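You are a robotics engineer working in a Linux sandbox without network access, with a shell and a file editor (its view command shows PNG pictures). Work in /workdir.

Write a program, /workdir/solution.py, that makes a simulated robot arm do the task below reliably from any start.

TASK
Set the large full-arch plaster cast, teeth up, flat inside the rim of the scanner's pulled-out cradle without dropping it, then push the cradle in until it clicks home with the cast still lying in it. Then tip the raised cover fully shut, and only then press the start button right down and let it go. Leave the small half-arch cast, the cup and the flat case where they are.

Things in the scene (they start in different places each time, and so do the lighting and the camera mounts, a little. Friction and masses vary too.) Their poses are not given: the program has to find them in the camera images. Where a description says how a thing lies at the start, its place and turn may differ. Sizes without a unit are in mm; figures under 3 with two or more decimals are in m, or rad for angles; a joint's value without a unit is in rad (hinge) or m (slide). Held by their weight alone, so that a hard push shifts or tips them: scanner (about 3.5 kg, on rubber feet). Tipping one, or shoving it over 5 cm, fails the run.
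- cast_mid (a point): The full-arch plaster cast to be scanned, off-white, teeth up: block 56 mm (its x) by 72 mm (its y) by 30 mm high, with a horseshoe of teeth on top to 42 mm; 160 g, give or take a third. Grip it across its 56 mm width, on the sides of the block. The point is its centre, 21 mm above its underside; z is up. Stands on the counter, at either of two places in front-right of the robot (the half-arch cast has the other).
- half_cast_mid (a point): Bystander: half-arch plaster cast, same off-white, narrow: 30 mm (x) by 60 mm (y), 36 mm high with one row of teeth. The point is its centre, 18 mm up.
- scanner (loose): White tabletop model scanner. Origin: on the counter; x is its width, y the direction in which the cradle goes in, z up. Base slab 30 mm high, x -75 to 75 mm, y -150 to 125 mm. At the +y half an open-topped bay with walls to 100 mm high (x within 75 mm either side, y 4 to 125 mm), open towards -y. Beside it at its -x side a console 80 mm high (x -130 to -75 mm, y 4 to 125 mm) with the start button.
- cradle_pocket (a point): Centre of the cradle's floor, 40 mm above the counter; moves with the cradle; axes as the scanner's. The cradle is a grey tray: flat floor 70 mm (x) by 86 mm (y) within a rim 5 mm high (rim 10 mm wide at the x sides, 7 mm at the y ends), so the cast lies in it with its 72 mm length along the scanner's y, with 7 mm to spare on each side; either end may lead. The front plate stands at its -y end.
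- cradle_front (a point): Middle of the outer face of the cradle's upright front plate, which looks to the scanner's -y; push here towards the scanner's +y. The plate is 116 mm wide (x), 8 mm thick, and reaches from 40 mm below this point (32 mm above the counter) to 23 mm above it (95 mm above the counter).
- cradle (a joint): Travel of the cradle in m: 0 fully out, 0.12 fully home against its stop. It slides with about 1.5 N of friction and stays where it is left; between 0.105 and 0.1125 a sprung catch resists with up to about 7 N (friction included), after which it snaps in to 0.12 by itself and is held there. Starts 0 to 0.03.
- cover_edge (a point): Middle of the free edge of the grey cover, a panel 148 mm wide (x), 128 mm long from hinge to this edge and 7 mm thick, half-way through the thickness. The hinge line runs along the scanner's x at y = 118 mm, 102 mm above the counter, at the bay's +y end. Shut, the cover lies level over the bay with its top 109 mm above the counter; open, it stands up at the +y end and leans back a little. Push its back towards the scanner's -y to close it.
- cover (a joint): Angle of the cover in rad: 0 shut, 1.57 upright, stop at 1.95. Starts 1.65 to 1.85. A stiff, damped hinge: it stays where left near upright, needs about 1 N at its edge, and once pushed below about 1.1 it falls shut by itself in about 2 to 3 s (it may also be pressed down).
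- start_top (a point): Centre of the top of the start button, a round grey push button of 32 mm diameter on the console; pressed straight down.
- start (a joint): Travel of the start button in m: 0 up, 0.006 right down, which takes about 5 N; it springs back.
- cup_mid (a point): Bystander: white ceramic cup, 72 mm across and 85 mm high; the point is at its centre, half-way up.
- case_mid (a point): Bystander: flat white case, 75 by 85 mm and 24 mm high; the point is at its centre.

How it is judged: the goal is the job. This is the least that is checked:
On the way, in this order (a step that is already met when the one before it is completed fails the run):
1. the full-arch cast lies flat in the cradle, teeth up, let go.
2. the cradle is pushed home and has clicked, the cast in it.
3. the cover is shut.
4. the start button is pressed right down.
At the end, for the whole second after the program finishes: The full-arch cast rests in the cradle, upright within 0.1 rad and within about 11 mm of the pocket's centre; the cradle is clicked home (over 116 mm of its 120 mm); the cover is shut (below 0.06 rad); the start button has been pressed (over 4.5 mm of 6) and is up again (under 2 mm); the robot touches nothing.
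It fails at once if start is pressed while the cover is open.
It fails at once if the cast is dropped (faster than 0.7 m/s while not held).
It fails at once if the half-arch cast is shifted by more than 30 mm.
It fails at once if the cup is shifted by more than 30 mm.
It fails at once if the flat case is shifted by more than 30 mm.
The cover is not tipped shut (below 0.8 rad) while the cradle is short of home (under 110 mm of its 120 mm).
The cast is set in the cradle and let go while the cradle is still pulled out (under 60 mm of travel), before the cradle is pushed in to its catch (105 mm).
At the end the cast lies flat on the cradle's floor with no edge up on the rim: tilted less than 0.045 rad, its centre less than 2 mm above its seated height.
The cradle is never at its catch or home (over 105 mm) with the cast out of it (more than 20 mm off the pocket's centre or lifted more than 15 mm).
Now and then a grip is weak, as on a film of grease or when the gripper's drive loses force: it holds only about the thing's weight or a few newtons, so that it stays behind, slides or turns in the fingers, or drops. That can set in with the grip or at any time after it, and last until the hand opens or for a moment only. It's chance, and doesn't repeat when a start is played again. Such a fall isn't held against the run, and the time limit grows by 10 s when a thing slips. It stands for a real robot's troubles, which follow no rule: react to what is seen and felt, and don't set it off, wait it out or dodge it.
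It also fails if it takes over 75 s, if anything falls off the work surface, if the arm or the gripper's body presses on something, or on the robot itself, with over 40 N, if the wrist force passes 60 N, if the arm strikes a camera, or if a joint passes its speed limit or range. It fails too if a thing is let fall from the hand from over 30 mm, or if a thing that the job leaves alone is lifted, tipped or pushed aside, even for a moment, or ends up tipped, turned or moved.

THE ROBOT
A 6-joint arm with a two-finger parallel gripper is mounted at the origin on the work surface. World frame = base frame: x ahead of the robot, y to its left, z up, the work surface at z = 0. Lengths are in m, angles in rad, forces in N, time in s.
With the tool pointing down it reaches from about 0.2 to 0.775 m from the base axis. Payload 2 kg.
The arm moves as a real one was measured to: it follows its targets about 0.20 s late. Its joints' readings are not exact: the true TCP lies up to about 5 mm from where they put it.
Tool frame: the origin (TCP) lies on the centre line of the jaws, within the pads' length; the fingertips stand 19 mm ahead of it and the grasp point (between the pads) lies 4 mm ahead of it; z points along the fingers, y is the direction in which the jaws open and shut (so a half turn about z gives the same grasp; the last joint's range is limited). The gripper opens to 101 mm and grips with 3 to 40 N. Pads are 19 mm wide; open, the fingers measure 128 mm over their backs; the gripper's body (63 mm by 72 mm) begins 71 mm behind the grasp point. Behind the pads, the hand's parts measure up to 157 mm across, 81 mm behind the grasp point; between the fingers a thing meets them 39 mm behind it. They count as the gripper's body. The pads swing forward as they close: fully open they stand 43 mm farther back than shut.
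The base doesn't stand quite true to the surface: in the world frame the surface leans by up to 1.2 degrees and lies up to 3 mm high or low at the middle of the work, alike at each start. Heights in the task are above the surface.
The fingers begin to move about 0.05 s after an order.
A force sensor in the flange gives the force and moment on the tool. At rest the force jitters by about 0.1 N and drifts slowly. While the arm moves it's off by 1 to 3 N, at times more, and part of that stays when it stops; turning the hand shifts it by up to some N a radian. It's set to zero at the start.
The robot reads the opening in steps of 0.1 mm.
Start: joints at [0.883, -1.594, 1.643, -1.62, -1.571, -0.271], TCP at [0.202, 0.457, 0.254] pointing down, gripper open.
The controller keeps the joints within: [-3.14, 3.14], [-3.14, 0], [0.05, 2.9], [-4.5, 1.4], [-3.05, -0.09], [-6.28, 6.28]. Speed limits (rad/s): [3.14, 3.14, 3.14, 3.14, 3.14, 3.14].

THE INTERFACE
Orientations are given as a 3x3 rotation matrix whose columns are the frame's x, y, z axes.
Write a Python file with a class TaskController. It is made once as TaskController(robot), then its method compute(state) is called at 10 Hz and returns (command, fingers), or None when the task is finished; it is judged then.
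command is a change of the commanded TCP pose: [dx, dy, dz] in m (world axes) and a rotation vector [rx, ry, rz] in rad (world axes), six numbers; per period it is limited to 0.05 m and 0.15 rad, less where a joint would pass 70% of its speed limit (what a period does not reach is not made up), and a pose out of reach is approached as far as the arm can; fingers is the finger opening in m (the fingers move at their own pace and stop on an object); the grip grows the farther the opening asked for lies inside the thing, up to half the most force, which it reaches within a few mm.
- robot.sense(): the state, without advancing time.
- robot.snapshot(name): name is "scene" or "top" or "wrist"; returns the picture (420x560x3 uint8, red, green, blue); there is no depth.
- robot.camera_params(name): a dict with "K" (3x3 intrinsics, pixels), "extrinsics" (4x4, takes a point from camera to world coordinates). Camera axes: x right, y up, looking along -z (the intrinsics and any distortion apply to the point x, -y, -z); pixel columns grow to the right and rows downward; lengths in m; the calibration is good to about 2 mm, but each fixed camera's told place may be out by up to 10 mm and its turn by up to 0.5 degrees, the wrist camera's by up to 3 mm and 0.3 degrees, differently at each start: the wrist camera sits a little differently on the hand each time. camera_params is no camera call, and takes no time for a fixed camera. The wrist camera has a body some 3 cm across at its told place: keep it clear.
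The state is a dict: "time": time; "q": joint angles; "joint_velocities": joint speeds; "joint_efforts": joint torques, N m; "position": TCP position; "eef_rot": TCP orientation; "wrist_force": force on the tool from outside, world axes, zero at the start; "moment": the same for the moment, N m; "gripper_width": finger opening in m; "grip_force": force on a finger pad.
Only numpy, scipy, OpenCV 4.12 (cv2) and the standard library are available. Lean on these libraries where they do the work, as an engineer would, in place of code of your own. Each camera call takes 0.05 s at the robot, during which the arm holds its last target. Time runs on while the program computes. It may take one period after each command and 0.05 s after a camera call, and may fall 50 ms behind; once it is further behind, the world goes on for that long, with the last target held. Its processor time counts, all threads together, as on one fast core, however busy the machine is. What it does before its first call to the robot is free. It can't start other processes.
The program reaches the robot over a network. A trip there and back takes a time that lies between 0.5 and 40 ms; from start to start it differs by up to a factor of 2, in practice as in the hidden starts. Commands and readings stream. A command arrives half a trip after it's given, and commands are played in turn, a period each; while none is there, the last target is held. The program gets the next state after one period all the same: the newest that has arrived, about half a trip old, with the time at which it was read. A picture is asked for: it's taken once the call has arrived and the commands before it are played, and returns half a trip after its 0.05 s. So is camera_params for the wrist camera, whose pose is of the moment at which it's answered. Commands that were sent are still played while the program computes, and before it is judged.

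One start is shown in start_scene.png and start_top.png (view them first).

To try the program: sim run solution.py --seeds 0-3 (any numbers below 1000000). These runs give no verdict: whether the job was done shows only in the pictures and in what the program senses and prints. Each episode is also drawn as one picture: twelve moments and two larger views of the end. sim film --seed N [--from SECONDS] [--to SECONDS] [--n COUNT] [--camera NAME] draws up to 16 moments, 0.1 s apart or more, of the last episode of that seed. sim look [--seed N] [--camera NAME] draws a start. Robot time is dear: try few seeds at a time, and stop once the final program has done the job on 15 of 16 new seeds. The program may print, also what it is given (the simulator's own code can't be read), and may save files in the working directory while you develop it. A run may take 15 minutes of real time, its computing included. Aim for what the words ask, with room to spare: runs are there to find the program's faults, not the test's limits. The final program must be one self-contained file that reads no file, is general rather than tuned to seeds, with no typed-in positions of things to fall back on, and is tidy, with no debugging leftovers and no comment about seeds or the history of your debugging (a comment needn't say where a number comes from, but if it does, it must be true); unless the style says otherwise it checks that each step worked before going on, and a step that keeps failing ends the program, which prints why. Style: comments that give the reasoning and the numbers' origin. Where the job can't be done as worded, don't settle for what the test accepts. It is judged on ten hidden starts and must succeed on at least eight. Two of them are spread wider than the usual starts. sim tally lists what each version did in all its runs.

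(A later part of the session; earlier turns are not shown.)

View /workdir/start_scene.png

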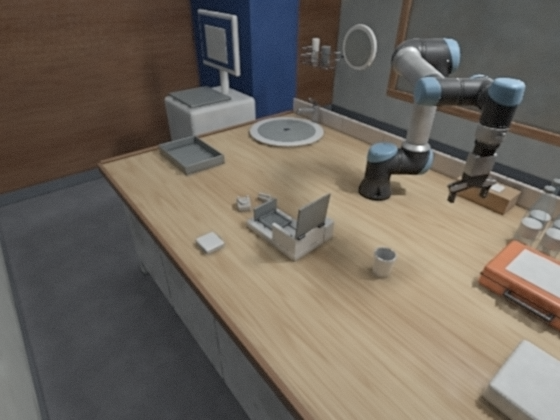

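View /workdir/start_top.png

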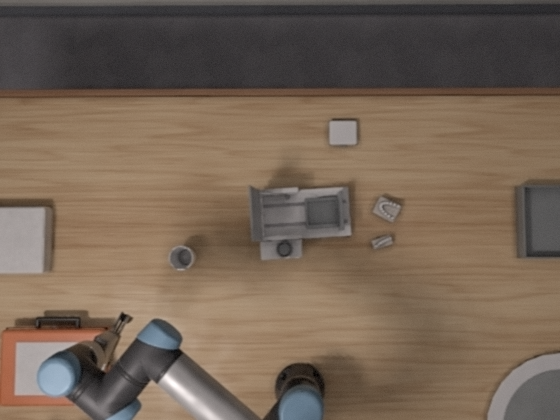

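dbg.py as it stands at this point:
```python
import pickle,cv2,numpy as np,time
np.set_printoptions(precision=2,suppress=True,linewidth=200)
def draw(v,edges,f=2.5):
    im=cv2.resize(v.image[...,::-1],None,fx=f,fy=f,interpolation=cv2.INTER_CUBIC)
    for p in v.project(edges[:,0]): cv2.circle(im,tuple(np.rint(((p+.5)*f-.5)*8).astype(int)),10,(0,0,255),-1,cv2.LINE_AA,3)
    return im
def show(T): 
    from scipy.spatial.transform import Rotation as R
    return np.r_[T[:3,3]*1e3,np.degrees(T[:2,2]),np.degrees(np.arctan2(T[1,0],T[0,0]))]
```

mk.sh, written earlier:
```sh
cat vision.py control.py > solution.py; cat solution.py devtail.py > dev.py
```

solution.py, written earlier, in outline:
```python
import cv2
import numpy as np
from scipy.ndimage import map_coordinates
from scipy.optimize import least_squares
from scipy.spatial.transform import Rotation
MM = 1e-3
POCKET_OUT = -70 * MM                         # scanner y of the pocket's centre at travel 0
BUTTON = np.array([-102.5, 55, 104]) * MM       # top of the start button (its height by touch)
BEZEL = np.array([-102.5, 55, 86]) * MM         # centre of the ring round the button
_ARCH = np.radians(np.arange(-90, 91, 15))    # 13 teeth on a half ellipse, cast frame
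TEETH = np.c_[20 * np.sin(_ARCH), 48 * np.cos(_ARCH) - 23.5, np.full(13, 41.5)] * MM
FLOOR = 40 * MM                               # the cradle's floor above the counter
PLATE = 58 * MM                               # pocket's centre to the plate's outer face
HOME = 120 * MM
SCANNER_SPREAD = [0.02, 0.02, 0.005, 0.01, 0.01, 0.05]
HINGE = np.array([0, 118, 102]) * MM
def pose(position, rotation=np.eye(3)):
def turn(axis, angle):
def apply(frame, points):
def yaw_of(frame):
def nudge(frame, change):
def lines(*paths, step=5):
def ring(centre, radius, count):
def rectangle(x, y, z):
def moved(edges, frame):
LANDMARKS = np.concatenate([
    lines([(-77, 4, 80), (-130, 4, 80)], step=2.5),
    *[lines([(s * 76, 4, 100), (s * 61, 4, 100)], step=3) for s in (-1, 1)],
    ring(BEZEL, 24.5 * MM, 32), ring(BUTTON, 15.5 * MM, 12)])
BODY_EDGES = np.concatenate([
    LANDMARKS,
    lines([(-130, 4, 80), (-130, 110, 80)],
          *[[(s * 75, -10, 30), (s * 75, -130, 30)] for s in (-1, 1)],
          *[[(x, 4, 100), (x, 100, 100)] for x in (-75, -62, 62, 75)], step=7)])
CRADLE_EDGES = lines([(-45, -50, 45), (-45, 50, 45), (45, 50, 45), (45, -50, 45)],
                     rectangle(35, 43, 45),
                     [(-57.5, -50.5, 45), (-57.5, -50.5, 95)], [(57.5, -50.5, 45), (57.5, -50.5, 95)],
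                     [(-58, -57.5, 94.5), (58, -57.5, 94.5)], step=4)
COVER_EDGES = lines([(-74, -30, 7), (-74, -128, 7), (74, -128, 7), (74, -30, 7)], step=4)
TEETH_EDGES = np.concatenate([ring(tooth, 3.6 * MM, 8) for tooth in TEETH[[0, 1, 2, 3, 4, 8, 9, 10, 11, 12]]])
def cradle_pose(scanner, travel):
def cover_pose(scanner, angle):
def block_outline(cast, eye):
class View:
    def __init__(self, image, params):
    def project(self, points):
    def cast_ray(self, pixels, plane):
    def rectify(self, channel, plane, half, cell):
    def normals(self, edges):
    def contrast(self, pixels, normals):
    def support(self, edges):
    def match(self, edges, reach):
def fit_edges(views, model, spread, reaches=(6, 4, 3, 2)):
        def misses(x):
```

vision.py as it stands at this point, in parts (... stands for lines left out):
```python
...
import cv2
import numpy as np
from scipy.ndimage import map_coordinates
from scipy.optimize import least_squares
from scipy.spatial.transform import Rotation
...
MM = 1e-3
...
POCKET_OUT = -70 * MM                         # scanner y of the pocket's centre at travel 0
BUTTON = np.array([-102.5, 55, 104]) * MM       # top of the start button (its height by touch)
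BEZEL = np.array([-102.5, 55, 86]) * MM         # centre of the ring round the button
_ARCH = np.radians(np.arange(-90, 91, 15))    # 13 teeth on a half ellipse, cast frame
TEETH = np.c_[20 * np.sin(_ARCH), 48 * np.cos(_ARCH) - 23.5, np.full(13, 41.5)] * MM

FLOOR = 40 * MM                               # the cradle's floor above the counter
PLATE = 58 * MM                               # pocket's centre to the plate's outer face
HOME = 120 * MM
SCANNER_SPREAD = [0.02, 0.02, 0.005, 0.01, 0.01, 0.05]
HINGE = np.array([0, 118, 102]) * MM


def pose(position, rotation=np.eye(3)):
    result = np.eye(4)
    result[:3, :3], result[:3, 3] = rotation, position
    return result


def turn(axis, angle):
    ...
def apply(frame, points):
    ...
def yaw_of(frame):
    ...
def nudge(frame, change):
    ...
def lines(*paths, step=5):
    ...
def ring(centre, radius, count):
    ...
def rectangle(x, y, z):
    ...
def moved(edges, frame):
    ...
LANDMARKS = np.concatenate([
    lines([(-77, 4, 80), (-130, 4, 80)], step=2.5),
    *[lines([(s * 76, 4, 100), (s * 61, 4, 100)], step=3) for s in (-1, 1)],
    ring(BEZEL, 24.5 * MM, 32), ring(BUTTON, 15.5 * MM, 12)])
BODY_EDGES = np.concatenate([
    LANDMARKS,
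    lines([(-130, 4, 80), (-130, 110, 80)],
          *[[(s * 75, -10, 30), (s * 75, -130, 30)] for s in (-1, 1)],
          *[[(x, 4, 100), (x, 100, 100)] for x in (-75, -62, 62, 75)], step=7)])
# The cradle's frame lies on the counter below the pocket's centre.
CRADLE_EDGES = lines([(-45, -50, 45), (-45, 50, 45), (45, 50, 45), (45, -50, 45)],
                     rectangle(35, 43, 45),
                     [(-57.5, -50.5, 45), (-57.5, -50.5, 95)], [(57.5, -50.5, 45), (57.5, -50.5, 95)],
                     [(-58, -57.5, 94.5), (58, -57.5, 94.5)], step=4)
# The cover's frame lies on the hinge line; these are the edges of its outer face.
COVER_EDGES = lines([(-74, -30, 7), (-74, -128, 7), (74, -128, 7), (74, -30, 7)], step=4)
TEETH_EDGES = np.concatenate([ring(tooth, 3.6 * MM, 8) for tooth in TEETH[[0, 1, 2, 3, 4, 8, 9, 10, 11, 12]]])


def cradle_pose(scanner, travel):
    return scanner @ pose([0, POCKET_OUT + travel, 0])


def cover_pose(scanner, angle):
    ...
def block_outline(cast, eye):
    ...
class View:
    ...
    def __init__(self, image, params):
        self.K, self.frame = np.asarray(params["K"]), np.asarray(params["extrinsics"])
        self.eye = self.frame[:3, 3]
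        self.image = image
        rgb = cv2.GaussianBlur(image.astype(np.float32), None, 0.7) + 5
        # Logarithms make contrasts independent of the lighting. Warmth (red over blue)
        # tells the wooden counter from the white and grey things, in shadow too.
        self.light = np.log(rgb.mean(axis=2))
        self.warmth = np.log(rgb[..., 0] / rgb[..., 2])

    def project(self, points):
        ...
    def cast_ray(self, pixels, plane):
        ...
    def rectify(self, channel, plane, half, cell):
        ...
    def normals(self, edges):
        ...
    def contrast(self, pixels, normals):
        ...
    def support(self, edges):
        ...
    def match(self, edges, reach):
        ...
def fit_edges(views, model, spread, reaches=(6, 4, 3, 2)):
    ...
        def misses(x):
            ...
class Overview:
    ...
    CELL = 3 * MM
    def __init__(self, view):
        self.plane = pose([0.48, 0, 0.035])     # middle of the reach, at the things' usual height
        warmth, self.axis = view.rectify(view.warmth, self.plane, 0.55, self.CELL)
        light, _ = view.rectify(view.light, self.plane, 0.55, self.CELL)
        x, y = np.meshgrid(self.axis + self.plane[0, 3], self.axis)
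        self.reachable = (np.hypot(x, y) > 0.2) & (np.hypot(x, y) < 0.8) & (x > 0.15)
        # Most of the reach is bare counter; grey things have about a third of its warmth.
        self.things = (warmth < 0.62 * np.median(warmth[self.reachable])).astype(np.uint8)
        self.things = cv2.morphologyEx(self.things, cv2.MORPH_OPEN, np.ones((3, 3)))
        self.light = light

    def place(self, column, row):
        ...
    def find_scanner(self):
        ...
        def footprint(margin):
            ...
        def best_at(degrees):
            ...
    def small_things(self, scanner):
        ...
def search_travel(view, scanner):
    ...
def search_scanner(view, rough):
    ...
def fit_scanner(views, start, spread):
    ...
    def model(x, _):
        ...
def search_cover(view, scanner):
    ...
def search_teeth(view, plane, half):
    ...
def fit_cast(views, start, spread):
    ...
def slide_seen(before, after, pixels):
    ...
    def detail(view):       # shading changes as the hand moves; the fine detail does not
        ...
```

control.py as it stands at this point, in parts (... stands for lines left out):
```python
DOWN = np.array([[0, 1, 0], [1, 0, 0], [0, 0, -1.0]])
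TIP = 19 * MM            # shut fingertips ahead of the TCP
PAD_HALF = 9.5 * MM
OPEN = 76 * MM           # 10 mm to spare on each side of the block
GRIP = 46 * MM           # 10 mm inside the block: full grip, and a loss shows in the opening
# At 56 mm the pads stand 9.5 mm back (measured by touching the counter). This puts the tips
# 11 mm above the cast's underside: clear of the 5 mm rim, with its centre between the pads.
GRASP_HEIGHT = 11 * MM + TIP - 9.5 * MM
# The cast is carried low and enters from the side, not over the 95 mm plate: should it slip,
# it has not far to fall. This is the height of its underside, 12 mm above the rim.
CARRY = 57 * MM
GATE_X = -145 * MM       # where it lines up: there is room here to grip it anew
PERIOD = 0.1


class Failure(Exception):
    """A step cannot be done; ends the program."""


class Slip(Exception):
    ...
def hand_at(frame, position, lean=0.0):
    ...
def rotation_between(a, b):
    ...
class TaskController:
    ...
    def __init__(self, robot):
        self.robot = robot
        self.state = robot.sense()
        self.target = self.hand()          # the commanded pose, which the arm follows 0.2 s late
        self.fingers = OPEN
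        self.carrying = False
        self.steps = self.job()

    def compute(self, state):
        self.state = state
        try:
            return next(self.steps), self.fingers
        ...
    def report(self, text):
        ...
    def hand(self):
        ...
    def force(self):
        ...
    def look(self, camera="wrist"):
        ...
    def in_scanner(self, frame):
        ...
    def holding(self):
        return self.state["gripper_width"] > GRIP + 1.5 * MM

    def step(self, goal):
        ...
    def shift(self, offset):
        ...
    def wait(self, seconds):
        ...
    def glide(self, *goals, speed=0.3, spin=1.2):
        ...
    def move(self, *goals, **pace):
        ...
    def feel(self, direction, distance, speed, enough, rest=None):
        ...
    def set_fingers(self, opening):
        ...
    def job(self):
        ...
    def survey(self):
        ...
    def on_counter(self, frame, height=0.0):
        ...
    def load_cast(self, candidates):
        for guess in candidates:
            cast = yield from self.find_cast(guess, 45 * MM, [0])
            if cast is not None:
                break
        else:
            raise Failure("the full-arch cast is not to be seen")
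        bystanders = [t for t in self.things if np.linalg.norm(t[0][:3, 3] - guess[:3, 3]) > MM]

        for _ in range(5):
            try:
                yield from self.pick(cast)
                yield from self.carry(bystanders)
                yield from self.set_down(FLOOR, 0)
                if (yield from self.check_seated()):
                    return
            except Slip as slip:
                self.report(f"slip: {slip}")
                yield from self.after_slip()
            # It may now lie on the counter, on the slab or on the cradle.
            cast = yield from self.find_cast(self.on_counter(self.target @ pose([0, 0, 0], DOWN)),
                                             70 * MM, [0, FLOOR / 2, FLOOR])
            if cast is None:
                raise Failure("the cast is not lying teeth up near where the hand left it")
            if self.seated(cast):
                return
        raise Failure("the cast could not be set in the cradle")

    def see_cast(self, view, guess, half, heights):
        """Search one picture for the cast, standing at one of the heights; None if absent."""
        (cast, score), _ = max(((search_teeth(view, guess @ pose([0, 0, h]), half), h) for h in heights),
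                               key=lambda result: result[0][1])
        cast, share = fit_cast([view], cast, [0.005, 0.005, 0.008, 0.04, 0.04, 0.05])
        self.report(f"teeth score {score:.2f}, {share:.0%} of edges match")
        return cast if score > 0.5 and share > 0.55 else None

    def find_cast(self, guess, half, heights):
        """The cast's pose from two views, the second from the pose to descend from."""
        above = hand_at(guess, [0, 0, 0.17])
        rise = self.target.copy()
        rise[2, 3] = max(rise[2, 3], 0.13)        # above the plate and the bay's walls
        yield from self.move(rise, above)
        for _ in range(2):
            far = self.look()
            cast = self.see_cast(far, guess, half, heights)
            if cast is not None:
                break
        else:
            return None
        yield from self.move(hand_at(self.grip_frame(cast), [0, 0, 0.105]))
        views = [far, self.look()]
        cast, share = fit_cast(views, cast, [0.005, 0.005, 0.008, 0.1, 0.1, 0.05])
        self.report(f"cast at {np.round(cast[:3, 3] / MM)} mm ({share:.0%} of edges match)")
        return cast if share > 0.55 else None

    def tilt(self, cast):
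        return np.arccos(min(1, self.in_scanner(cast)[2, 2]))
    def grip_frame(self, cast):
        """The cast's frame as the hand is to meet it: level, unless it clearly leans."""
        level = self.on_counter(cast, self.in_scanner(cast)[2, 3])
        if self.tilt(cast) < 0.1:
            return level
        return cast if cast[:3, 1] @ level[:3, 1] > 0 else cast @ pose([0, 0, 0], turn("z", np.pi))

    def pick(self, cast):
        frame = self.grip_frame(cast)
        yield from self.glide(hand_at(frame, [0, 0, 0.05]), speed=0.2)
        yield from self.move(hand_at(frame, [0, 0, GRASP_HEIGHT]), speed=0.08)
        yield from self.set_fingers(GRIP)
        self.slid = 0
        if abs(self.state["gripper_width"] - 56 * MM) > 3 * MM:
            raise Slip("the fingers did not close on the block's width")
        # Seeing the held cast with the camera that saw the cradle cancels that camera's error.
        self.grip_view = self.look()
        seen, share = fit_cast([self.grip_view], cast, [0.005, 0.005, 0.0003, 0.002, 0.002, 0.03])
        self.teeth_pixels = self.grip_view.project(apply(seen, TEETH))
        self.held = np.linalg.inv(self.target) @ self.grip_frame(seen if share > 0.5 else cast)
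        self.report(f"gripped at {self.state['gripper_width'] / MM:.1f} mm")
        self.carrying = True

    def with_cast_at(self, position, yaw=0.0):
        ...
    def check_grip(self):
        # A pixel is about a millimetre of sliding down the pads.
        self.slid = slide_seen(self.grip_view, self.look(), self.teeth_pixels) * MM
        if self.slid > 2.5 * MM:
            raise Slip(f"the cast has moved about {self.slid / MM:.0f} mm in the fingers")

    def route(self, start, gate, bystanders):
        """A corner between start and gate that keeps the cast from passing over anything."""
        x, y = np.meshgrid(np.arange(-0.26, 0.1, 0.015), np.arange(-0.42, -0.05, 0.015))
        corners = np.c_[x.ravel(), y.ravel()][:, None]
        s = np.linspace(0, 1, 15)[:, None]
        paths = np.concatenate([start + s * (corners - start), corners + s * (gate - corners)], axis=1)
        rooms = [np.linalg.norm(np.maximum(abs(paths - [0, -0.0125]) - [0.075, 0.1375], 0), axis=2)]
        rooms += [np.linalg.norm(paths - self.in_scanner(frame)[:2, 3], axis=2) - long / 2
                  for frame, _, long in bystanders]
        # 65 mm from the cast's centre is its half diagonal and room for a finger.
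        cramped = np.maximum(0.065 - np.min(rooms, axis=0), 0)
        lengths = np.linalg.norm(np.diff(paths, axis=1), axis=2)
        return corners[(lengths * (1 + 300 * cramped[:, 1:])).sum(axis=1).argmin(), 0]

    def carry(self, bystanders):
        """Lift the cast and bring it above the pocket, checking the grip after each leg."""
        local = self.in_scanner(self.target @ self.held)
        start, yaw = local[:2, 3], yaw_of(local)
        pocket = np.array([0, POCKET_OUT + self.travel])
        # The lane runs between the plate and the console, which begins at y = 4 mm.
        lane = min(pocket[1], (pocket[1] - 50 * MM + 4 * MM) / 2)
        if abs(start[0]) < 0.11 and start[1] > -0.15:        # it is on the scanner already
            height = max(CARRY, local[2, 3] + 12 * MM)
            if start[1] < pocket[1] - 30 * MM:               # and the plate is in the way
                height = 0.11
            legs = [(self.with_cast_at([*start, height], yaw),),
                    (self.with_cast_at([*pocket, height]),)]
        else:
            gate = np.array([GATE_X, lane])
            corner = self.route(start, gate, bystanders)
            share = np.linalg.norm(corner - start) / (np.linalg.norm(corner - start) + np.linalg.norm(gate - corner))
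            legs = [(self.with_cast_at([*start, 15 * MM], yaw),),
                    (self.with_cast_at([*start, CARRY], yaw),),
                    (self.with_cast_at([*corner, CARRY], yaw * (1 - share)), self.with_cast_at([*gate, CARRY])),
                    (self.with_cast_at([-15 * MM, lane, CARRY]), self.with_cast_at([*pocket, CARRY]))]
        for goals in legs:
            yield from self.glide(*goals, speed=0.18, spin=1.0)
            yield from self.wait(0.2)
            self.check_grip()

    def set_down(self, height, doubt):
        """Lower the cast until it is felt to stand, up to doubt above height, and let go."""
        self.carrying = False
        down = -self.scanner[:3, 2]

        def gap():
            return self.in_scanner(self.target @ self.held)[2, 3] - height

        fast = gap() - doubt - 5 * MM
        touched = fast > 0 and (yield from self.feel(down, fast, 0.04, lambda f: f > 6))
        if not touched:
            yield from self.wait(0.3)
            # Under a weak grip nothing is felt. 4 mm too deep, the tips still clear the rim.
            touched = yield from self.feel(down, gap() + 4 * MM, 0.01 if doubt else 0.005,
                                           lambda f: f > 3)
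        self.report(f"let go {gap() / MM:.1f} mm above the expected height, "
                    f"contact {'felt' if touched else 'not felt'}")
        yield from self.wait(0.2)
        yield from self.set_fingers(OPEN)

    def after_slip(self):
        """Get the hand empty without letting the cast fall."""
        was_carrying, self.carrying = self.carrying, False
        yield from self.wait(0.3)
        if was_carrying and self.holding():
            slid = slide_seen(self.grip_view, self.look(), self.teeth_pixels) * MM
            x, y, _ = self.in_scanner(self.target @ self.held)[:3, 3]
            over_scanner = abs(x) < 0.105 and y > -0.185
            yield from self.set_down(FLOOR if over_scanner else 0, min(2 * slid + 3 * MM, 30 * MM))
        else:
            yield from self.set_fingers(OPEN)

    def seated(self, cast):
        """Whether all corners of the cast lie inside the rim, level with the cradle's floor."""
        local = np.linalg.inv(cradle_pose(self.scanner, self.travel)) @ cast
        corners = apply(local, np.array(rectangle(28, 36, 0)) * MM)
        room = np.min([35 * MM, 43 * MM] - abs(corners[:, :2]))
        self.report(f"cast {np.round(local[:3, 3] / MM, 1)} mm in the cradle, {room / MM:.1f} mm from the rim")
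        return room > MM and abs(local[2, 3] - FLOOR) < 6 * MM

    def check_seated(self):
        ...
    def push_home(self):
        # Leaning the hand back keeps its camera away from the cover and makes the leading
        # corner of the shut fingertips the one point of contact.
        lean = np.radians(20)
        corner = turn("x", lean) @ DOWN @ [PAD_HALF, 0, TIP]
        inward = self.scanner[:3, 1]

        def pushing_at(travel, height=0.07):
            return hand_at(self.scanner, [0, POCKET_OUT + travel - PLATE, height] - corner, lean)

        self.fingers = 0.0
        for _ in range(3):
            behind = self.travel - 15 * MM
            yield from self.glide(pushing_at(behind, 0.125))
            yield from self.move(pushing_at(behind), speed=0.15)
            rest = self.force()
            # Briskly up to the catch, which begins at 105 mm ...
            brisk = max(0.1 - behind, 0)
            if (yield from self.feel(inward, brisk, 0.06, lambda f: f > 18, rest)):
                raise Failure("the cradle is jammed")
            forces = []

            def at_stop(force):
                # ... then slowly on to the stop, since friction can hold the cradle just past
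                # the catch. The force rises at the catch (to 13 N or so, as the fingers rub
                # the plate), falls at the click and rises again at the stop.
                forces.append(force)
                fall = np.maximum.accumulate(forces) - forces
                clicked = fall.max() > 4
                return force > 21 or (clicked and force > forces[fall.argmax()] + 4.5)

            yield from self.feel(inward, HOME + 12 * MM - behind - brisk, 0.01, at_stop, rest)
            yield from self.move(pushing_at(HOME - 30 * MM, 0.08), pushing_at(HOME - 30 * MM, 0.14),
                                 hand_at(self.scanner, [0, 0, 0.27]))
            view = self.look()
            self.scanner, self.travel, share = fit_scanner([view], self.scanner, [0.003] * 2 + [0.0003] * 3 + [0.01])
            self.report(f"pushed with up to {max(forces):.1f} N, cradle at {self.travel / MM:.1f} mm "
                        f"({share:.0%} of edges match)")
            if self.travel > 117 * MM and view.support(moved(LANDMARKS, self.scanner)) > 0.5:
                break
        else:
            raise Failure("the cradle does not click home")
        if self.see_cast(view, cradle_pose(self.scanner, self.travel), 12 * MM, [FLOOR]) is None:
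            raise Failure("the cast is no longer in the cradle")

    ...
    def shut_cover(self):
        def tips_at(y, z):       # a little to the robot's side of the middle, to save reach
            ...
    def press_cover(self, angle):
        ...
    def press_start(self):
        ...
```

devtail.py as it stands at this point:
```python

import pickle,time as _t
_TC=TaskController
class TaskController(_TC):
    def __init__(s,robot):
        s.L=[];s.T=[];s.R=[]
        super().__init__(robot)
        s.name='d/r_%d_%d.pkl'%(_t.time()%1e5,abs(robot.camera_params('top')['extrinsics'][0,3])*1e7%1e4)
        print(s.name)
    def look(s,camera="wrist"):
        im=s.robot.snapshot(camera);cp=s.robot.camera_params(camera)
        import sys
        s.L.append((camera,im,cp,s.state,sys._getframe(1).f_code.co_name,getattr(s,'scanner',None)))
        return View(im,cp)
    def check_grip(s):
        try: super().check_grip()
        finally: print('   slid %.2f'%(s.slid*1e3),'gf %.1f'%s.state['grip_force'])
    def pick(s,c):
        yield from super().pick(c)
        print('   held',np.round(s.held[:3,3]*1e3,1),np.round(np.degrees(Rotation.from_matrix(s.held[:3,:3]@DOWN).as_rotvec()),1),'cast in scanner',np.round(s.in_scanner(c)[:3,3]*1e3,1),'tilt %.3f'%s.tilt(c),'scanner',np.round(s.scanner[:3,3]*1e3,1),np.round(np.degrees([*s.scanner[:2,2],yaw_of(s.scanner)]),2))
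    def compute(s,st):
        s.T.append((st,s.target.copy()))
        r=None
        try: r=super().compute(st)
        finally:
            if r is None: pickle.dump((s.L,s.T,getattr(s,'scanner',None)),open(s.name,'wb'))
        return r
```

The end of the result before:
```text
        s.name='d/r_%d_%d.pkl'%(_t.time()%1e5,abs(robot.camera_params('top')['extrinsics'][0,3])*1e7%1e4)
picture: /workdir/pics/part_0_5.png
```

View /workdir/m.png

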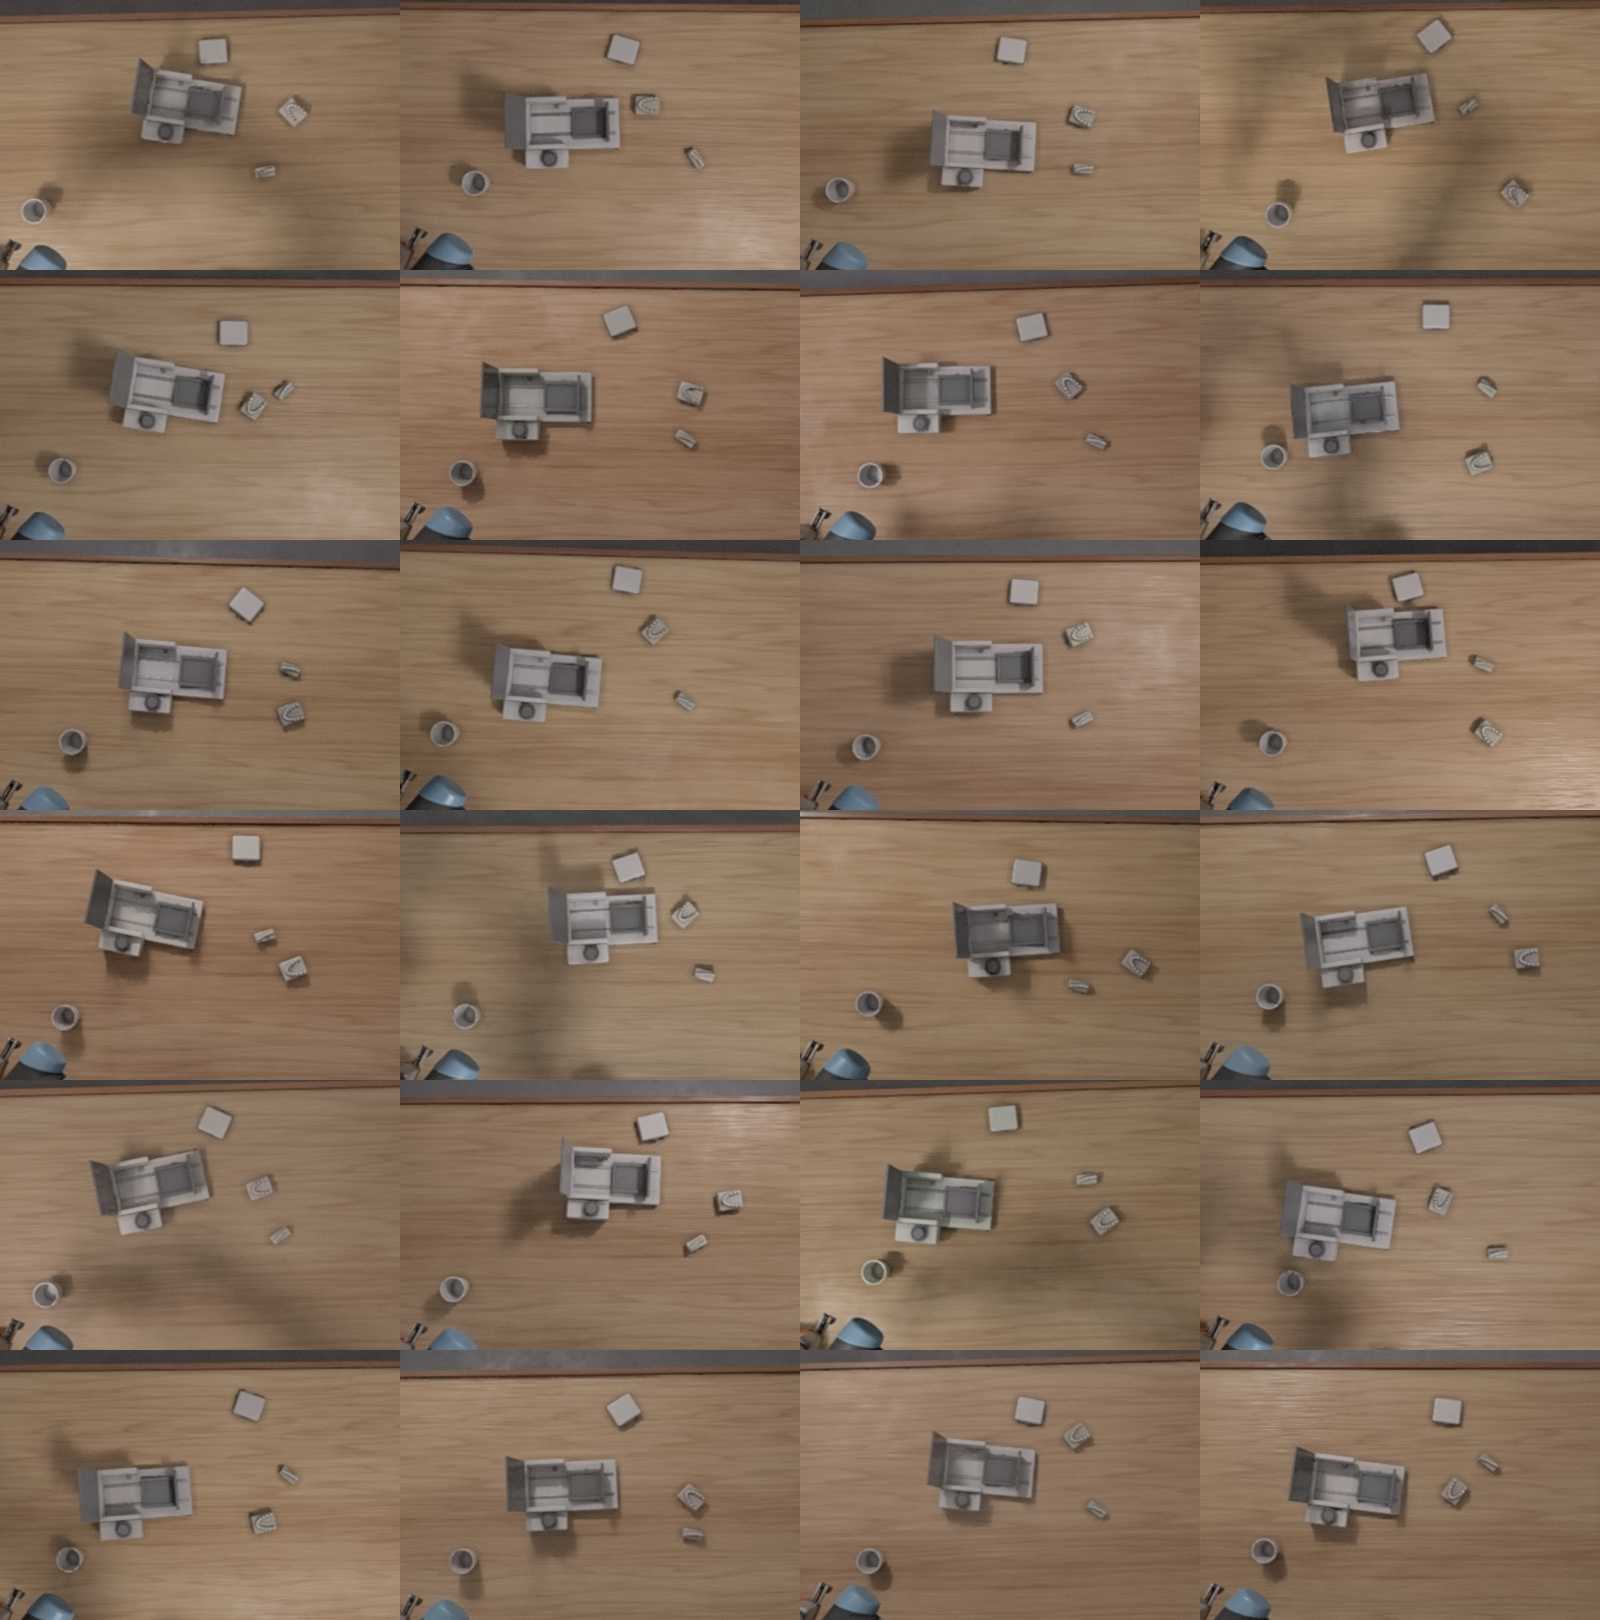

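```bash
cd /workdir; python3 - <<'E'
s=open('vision.py').read()
s=s.replace("        light, _ = view.rectify(view.light, self.plane, 0.55, self.CELL)\n","").replace("        self.light = light\n","")
s=s.replace("        self.image = image\n","")
s=s.replace("SCANNER_SPREAD = [0.02, 0.02, 0.005, 0.01, 0.01, 0.05]\n","")
s=s.replace("HINGE = np.array([0, 118, 102]) * MM\n","""HINGE = np.array([0, 118, 102]) * MM
# How far a fit may move the scanner from its first guess: x, y, z, then turns about them.
SCANNER_SPREAD = [0.02, 0.02, 0.005, 0.01, 0.01, 0.05]
""")
s=s.replace("TEETH_EDGES = np.concatenate([ring(tooth, 3.6 * MM, 8) for tooth in TEETH[[0, 1, 2, 3, 4, 8, 9, 10, 11, 12]]])","# The three front teeth run into each other and show no outlines of their own.\nTEETH_EDGES = np.concatenate([ring(tooth, 3.6 * MM, 8) for tooth in (*TEETH[:5], *TEETH[8:])])")
s=s.replace("# Most of the reach is bare counter; grey things have about a third of its warmth.","# Most of the reach is bare counter; white and grey things have far less warmth.")
s=s.replace("(np.hypot(x, y) < 0.8)","(np.hypot(x, y) < 0.85)")
open('vision.py','w').write(s)
s=open('control.py').read()
s=s.replace('''        return self.state["gripper_width"] > GRIP + 1.5 * MM''','''        return self.state["gripper_width"] > GRIP + 0.7 * MM or self.state["grip_force"] > 0.5''')
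a=s.index("        for _ in range(5):\n            try");b=s.index("    def see_cast")
s=s[:a]+'''        for _ in range(4):
            try:
                yield from self.pick(cast)
                yield from self.carry(bystanders)
                yield from self.set_down(FLOOR, 0)
                if (yield from self.check_seated()):
                    return
            except Slip as slip:
                self.report(f"slip: {slip}")
                yield from self.after_slip()
            cast = yield from self.find_again()
            if self.seated(cast):
                return
        raise Failure("the cast could not be set in the cradle")

    def find_again(self):
        """Look for the cast from here back to where it was last seen in the fingers."""
        here = self.on_counter(self.target @ pose([0, 0, 0], DOWN))
        back = self.on_counter(self.last_held)[:3, 3] - here[:3, 3]
        for share in np.linspace(0, 1, 1 + round(np.linalg.norm(back) / 0.1)):
            # It may lie on the counter, on the slab or on the cradle.
            cast = yield from self.find_cast(pose(share * back) @ here, 70 * MM, [0, FLOOR / 2, FLOOR])
            if cast is not None:
                return cast
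        raise Failure("the cast is not lying teeth up near where the hand left it")

'''+s[b:]
s=s.replace('''        (cast, score), _ = max(((search_teeth(view, guess @ pose([0, 0, h]), half), h) for h in heights),
                               key=lambda result: result[0][1])
''','''        cast, score = max((search_teeth(view, guess @ pose([0, 0, h]), half) for h in heights),
                          key=lambda result: result[1])
''')
s=s.replace('''        self.report(f"teeth score {score:.2f}, {share:.0%} of edges match")
        return cast if score > 0.5 and share > 0.55 else None''','''        return cast if score > 0.6 and share > 0.6 else None      # a cast gives 0.8 and 0.9''')
s=s.replace('''0.1, 0.1, 0.05])
''','''0.1, 0.1, 0.05])
        if self.tilt(cast) < LEANING:             # knowing that it is level sharpens the fit
            level = self.scanner @ pose(self.in_scanner(cast)[:3, 3],
                                        turn("z", yaw_of(self.in_scanner(cast))))
            cast, share = fit_cast(views, level, [0.005, 0.005, 0.008, 0.001, 0.001, 0.05])
''')
s=s.replace("self.tilt(cast) < 0.1:","self.tilt(cast) < LEANING:")
s=s.replace("PERIOD = 0.1","LEANING = 0.15           # rad; a level cast's tilt is measured at up to 0.06\nPERIOD = 0.1")
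s=s.replace('''        frame = self.grip_frame(cast)
        yield from self.glide(hand_at(frame, [0, 0, 0.05])''','''        frame = self.last_held = self.grip_frame(cast)
        # A cast that has dropped right beside the 30 mm slab leaves no room for a finger.
        backs = [[x, y, 11 * MM] for x in (-52 * MM, 52 * MM) for y in (-PAD_HALF, PAD_HALF)]
        x, y, z = apply(self.in_scanner(frame), backs).T
        if np.any((abs(x) < 76 * MM) & (y > -151 * MM) & (z < 32 * MM)):
            raise Failure("the cast lies too close to the scanner to be gripped")
        yield from self.glide(hand_at(frame, [0, 0, 0.05])''')
s=s.replace("        self.slid = 0\n","")
a=s.index("    def check_grip");b=s.index("    def route")
s=s[:a]+'''    def slide(self):
        """How far the cast has moved in the fingers; a pixel is about 1 mm down the pads."""
        return slide_seen(self.grip_view, self.look(), self.teeth_pixels) * MM

    def check_grip(self):
        slid = self.slide()
        if slid > 2.5 * MM:
            raise Slip(f"the cast has moved about {slid / MM:.0f} mm in the fingers")
        self.last_held = self.target @ self.held

'''+s[b:]
s=s.replace("            slid = slide_seen(self.grip_view, self.look(), self.teeth_pixels) * MM\n","            slid = self.slide()\n")
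s=s.replace('''        lengths = np.linalg.norm(np.diff(paths, axis=1), axis=2)
        return corners[(lengths * (1 + 300 * cramped[:, 1:])).sum(axis=1).argmin(), 0]''','''        cramped += rooms[0] < 0.025               # any nearer and it could strike the plate
        lengths = np.linalg.norm(np.diff(paths, axis=1), axis=2)
        return corners[(lengths * (1 + 300 * cramped[:, 1:])).sum(axis=1).argmin(), 0]''')
s=s.replace('''            share = np.linalg.norm(corner - start) / (np.linalg.norm(corner - start) + np.linalg.norm(gate - corner))
''','''            first, second = np.linalg.norm(corner - start), np.linalg.norm(gate - corner)
            # The turn is spread over the way, and is complete well before the console.
            yaw_left = yaw * max(0, second - 0.08) / (first + second + MM)
''').replace("(self.with_cast_at([*corner, CARRY], yaw * (1 - share)), self.with_cast_at([*gate, CARRY])),","(self.with_cast_at([*corner, CARRY], yaw_left), self.with_cast_at([*gate, CARRY])),")
s=s.replace("fast = gap() - doubt - 5 * MM","fast = gap() - doubt - 6 * MM        # heights are known to about 3 mm")
s=s.replace("abs(local[2, 3] - FLOOR) < 6 * MM","abs(local[2, 3] - FLOOR) < 8 * MM")
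s=s.replace('''        self.report(f"cast {np.round(local[:3, 3] / MM, 1)} mm in the cradle, {room / MM:.1f} mm from the rim")
        return room > MM and abs(local[2, 3] - FLOOR) < 8 * MM''','''        if room < MM or abs(local[2, 3] - FLOOR) > 8 * MM:
            return False
        self.report(f"cast lies in the cradle, {room / MM:.1f} mm clear of the rim")
        return True''')
s=s.replace('''        if self.see_cast(view, cradle_pose(self.scanner, self.travel), 12 * MM, [FLOOR]) is None:
            raise Failure("the cast is no longer in the cradle")''','''        cast = self.see_cast(view, cradle_pose(self.scanner, self.travel), 12 * MM, [FLOOR])
        if cast is None or not self.seated(cast, -1.5 * MM):     # the click may slide it to the rim
            raise Failure("the cast is no longer in the cradle")''')
s=s.replace("def seated(self, cast):","def seated(self, cast, margin=MM):").replace("if room < MM or","if room < margin or")
s=s.replace('''        self.carrying = False
        self.steps''','''        self.carrying = False
        self.scanner = self.travel = None  # the scanner's pose and the cradle's travel
        self.things = []                   # (pose, short side, long side) of the loose things
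        self.held = None                   # the cast's pose in the hand
        self.last_held = None              # its pose in the world when last seen in the fingers
        self.grip_view = self.teeth_pixels = None      # how it looked when it was gripped
        self.steps''')
open('control.py','w').write(s)
s=open('devtail.py').read()
a=s.index("    def check_grip");b=s.index("    def pick")
s=s[:a]+'''    def slide(s):
        r=super().slide()
        if r>0:print('   slid %.1f'%(r*1e3),'gf %.1f'%s.state['grip_force'])
        return r
'''+s[b:]
open('devtail.py','w').write(s)
open('dbg.py','a').write('''
import solution
_i=solution.View.__init__
def _n(s,im,p): _i(s,im,p); s.image=im
solution.View.__init__=_n
''')
E
sh mk.sh; cat > t9.py <<'E'
from solution import *; from dbg import *
L,T,S=pickle.load(open('d/r_17992173387.pkl','rb'))
c=TaskController.__new__(TaskController);out=[]
for f in open('looks.txt'):
    v=View(cv2.imread(f.strip())[...,::-1],L[0][2]);o=Overview(v);S,sc=o.find_scanner();c.scanner=S
    th=o.small_things(S);r=[t for t in sorted(th,key=lambda t: abs(t[1] - 60 * MM) + abs(t[2] - 76 * MM)) if t[0][1,3]<.1 and t[1]>.04]
    print('%.2f'%sc,show(S)[[0,1,5]],[(*np.round(c.in_scanner(t[0])[:2,3]*1e3).astype(int).tolist(),round(t[1]*1e3),round(t[2]*1e3)) for t in r])
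    st=c.in_scanner(r[0][0])[:2,3];g=np.array([GATE_X,-.055]);k=c.route(st,g,[t for t in th if t is not r[0]])
    im=v.image[...,::-1].copy();cv2.polylines(im,[v.project(apply(S,np.c_[[st,k,g],[.03]*3])).astype('i4')],False,(0,0,255));out.append(im[80:350,100:500])
cv2.imwrite('m.png',np.vstack([np.hstack(out[i:i+4]) for i in range(0,24,4)]))
E
python3 t9.py
cat > slip_tail.py <<'E'

_D=TaskController
class TaskController(_D):
    n=0;done=False
    def compute(s,st):
        r=super().compute(st)
        if r is None: return r
        if s.carrying or s.n: s.n+=1
        if A<=s.n<B: return r[0],W
        return r
E
(cat dev.py slip_tail.py; echo "A,B,W=1,9,.058") > e1.py
(cat dev.py slip_tail.py; echo "A,B,W=22,25,.058") > e2.py
sim run e1.py --seeds 104; sim run e2.py --seeds 101
```

View /workdir/m.png

```text
0.94 [642.   3. -12.] [(30, -306, 60, 73), (164, -37, 81, 90)]
0.94 [576.  66.   0.] [(54, -232, 57, 72), (223, -165, 83, 91)]
0.97 [519.  18.  -4.] [(97, -283, 57, 72), (284, -62, 81, 88)]
0.94 [636.  27.   8.] [(-325, -348, 58, 71)]
0.95 [588.  57. -10.] [(-7, -247, 59, 73), (199, -154, 78, 87)]
0.94 [570. 147.  -2.] [(21, -442, 59, 78), (233, -226, 83, 90)]
0.96 [591. 150.  -2.] [(20, -379, 60, 74), (194, -267, 80, 89)]
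0.97 [531. 129.   4.] [(-189, -372, 59, 75), (257, -284, 81, 90)]
0.93 [558.  45.  -6.] [(-97, -350, 60, 74), (216, -190, 85, 92)]
0.95 [534. 123.  -6.] [(171, -298, 56, 75), (318, -202, 82, 91)]
0.93 [564.  -6.  -2.] [(107, -256, 60, 79), (232, -87, 83, 91)]
0.92 [663. -18.   2.] [(-306, -255, 56, 73), (144, -39, 82, 90)]
0.95 [636. 123. -14.] [(-59, -450, 60, 75)]
0.93 [621. -54.   0.] [(9, -226, 59, 78), (154, -61, 82, 90)]
0.92 [585. -54.   2.] [(-115, -370, 59, 78), (172, -60, 84, 93)]
0.92 [564.  90.   8.] [(-132, -477, 60, 72), (196, -272, 85, 93)]
0.92 [639. 105.  10.] [(-73, -301, 56, 75), (149, -206, 82, 90)]
0.90 [657. -63.  -6.] [(-38, -357, 63, 75), (163, -109, 85, 93)]
0.95 [585. 144.  -6.] [(-13, -483, 59, 77), (267, -154, 82, 91)]
0.94 [537. 141. -10.] [(94, -275, 59, 77), (277, -200, 84, 92)]
0.97 [519. 150.   2.] [(-104, -359, 57, 72), (248, -335, 82, 88)]
0.96 [543.  69.   0.] [(-42, -366, 54, 71), (225, -169, 83, 89)]
0.95 [591.  15.  -8.] [(135, -256, 56, 73), (192, -106, 82, 90)]
0.96 [546. 114.  -8.] [(19, -301, 58, 72), (255, -250, 81, 90)]
seed 104: ran (44.93 s, 0.43 s of it while the program computed)
  peaks (forces smoothed over 0.04 s; joint_speed as a share of its limit): {'wrist_N': 21.71, 'joint_speed': 0.43}
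  printed:
    d/r_18142_9768.pkl
      3.8 s  scanner found, cradle at 11.0 mm (74% of edges match)
      6.8 s  cast at [ 527. -192.    3.] mm (92% of edges match)
      8.8 s  gripped at 55.4 mm
       held [-0.4 -0.6 21.2] [0.  0.  0.3] cast in scanner [ -10.3 -249.4    0.9] tilt 0.030 scanner [572.9  53.7   0.7] [-0.41  0.3  -8.27]
       slid 18.0 gf 0.0
      9.4 s  slip: the cast has moved about 18 mm in the fingers
       slid 20.0 gf 0.0
     10.5 s  let go 15.2 mm above the expected height, contact felt
     13.5 s  cast at [ 527. -192.    2.] mm (93% of edges match)
     15.5 s  gripped at 55.4 mm
       held [-0.2 -0.7 21. ] [ 0.  -0.   0.2] cast in scanner [  -9.9 -249.8    0.6] tilt 0.027 scanner [572.9  53.7   0.7] [-0.41  0.3  -8.27]
       slid 1.0 gf 17.2
     22.3 s  let go 2.2 mm above the expected height, contact felt
     24.0 s  cast lies in the cradle, 6.3 mm clear of the rim
     31.6 s  pushed with up to 15.9 N, cradle at 119.6 mm (92% of edges match)
     31.6 s  cast lies in the cradle, 6.4 mm clear of the rim
     37.3 s  cover rests at 0.01 rad (edge support 0.93)
     43.6 s  button gave 5.5 mm, stop felt
     43.6 s  done
seed 104 drawn, picture: /workdir/pics/film_12_104.png
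1 run
seed 101: ran (45.48 s, 0.55 s of it while the program computed)
  peaks (forces smoothed over 0.04 s; joint_speed as a share of its limit): {'wrist_N': 15.04, 'joint_speed': 0.38}
  printed:
    d/r_18250_4019.pkl
      3.7 s  scanner found, cradle at 8.7 mm (80% of edges match)
      6.2 s  cast at [ 606. -142.    4.] mm (84% of edges match)
      8.2 s  gripped at 55.4 mm
       held [-0.7  0.4 21.9] [-0. -0. -0.] cast in scanner [  48.6 -235.9    0.8] tilt 0.006 scanner [546.8  91.7   0.7] [-0.46  0.4   2.56]
     11.2 s  slip: the fingers have closed in
     14.4 s  cast at [ 482. -129.    0.] mm (85% of edges match)
     16.5 s  gripped at 55.5 mm
       held [-0.5  0.5 20.5] [-0.  -0.  -0.1] cast in scanner [ -74.4 -217.1   -1.6] tilt 0.011 scanner [546.8  91.7   0.7] [-0.46  0.4   2.56]
     23.0 s  let go 1.1 mm above the expected height, contact felt
     24.7 s  cast lies in the cradle, 5.5 mm clear of the rim
     32.2 s  pushed with up to 12.5 N, cradle at 119.8 mm (89% of edges match)
     32.2 s  cast lies in the cradle, 5.7 mm clear of the rim
     37.9 s  cover rests at 0.00 rad (edge support 0.97)
     44.1 s  button gave 5.4 mm, stop felt
     44.1 s  done
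seed 101 drawn, picture: /workdir/pics/film_13_101.png
1 run
```

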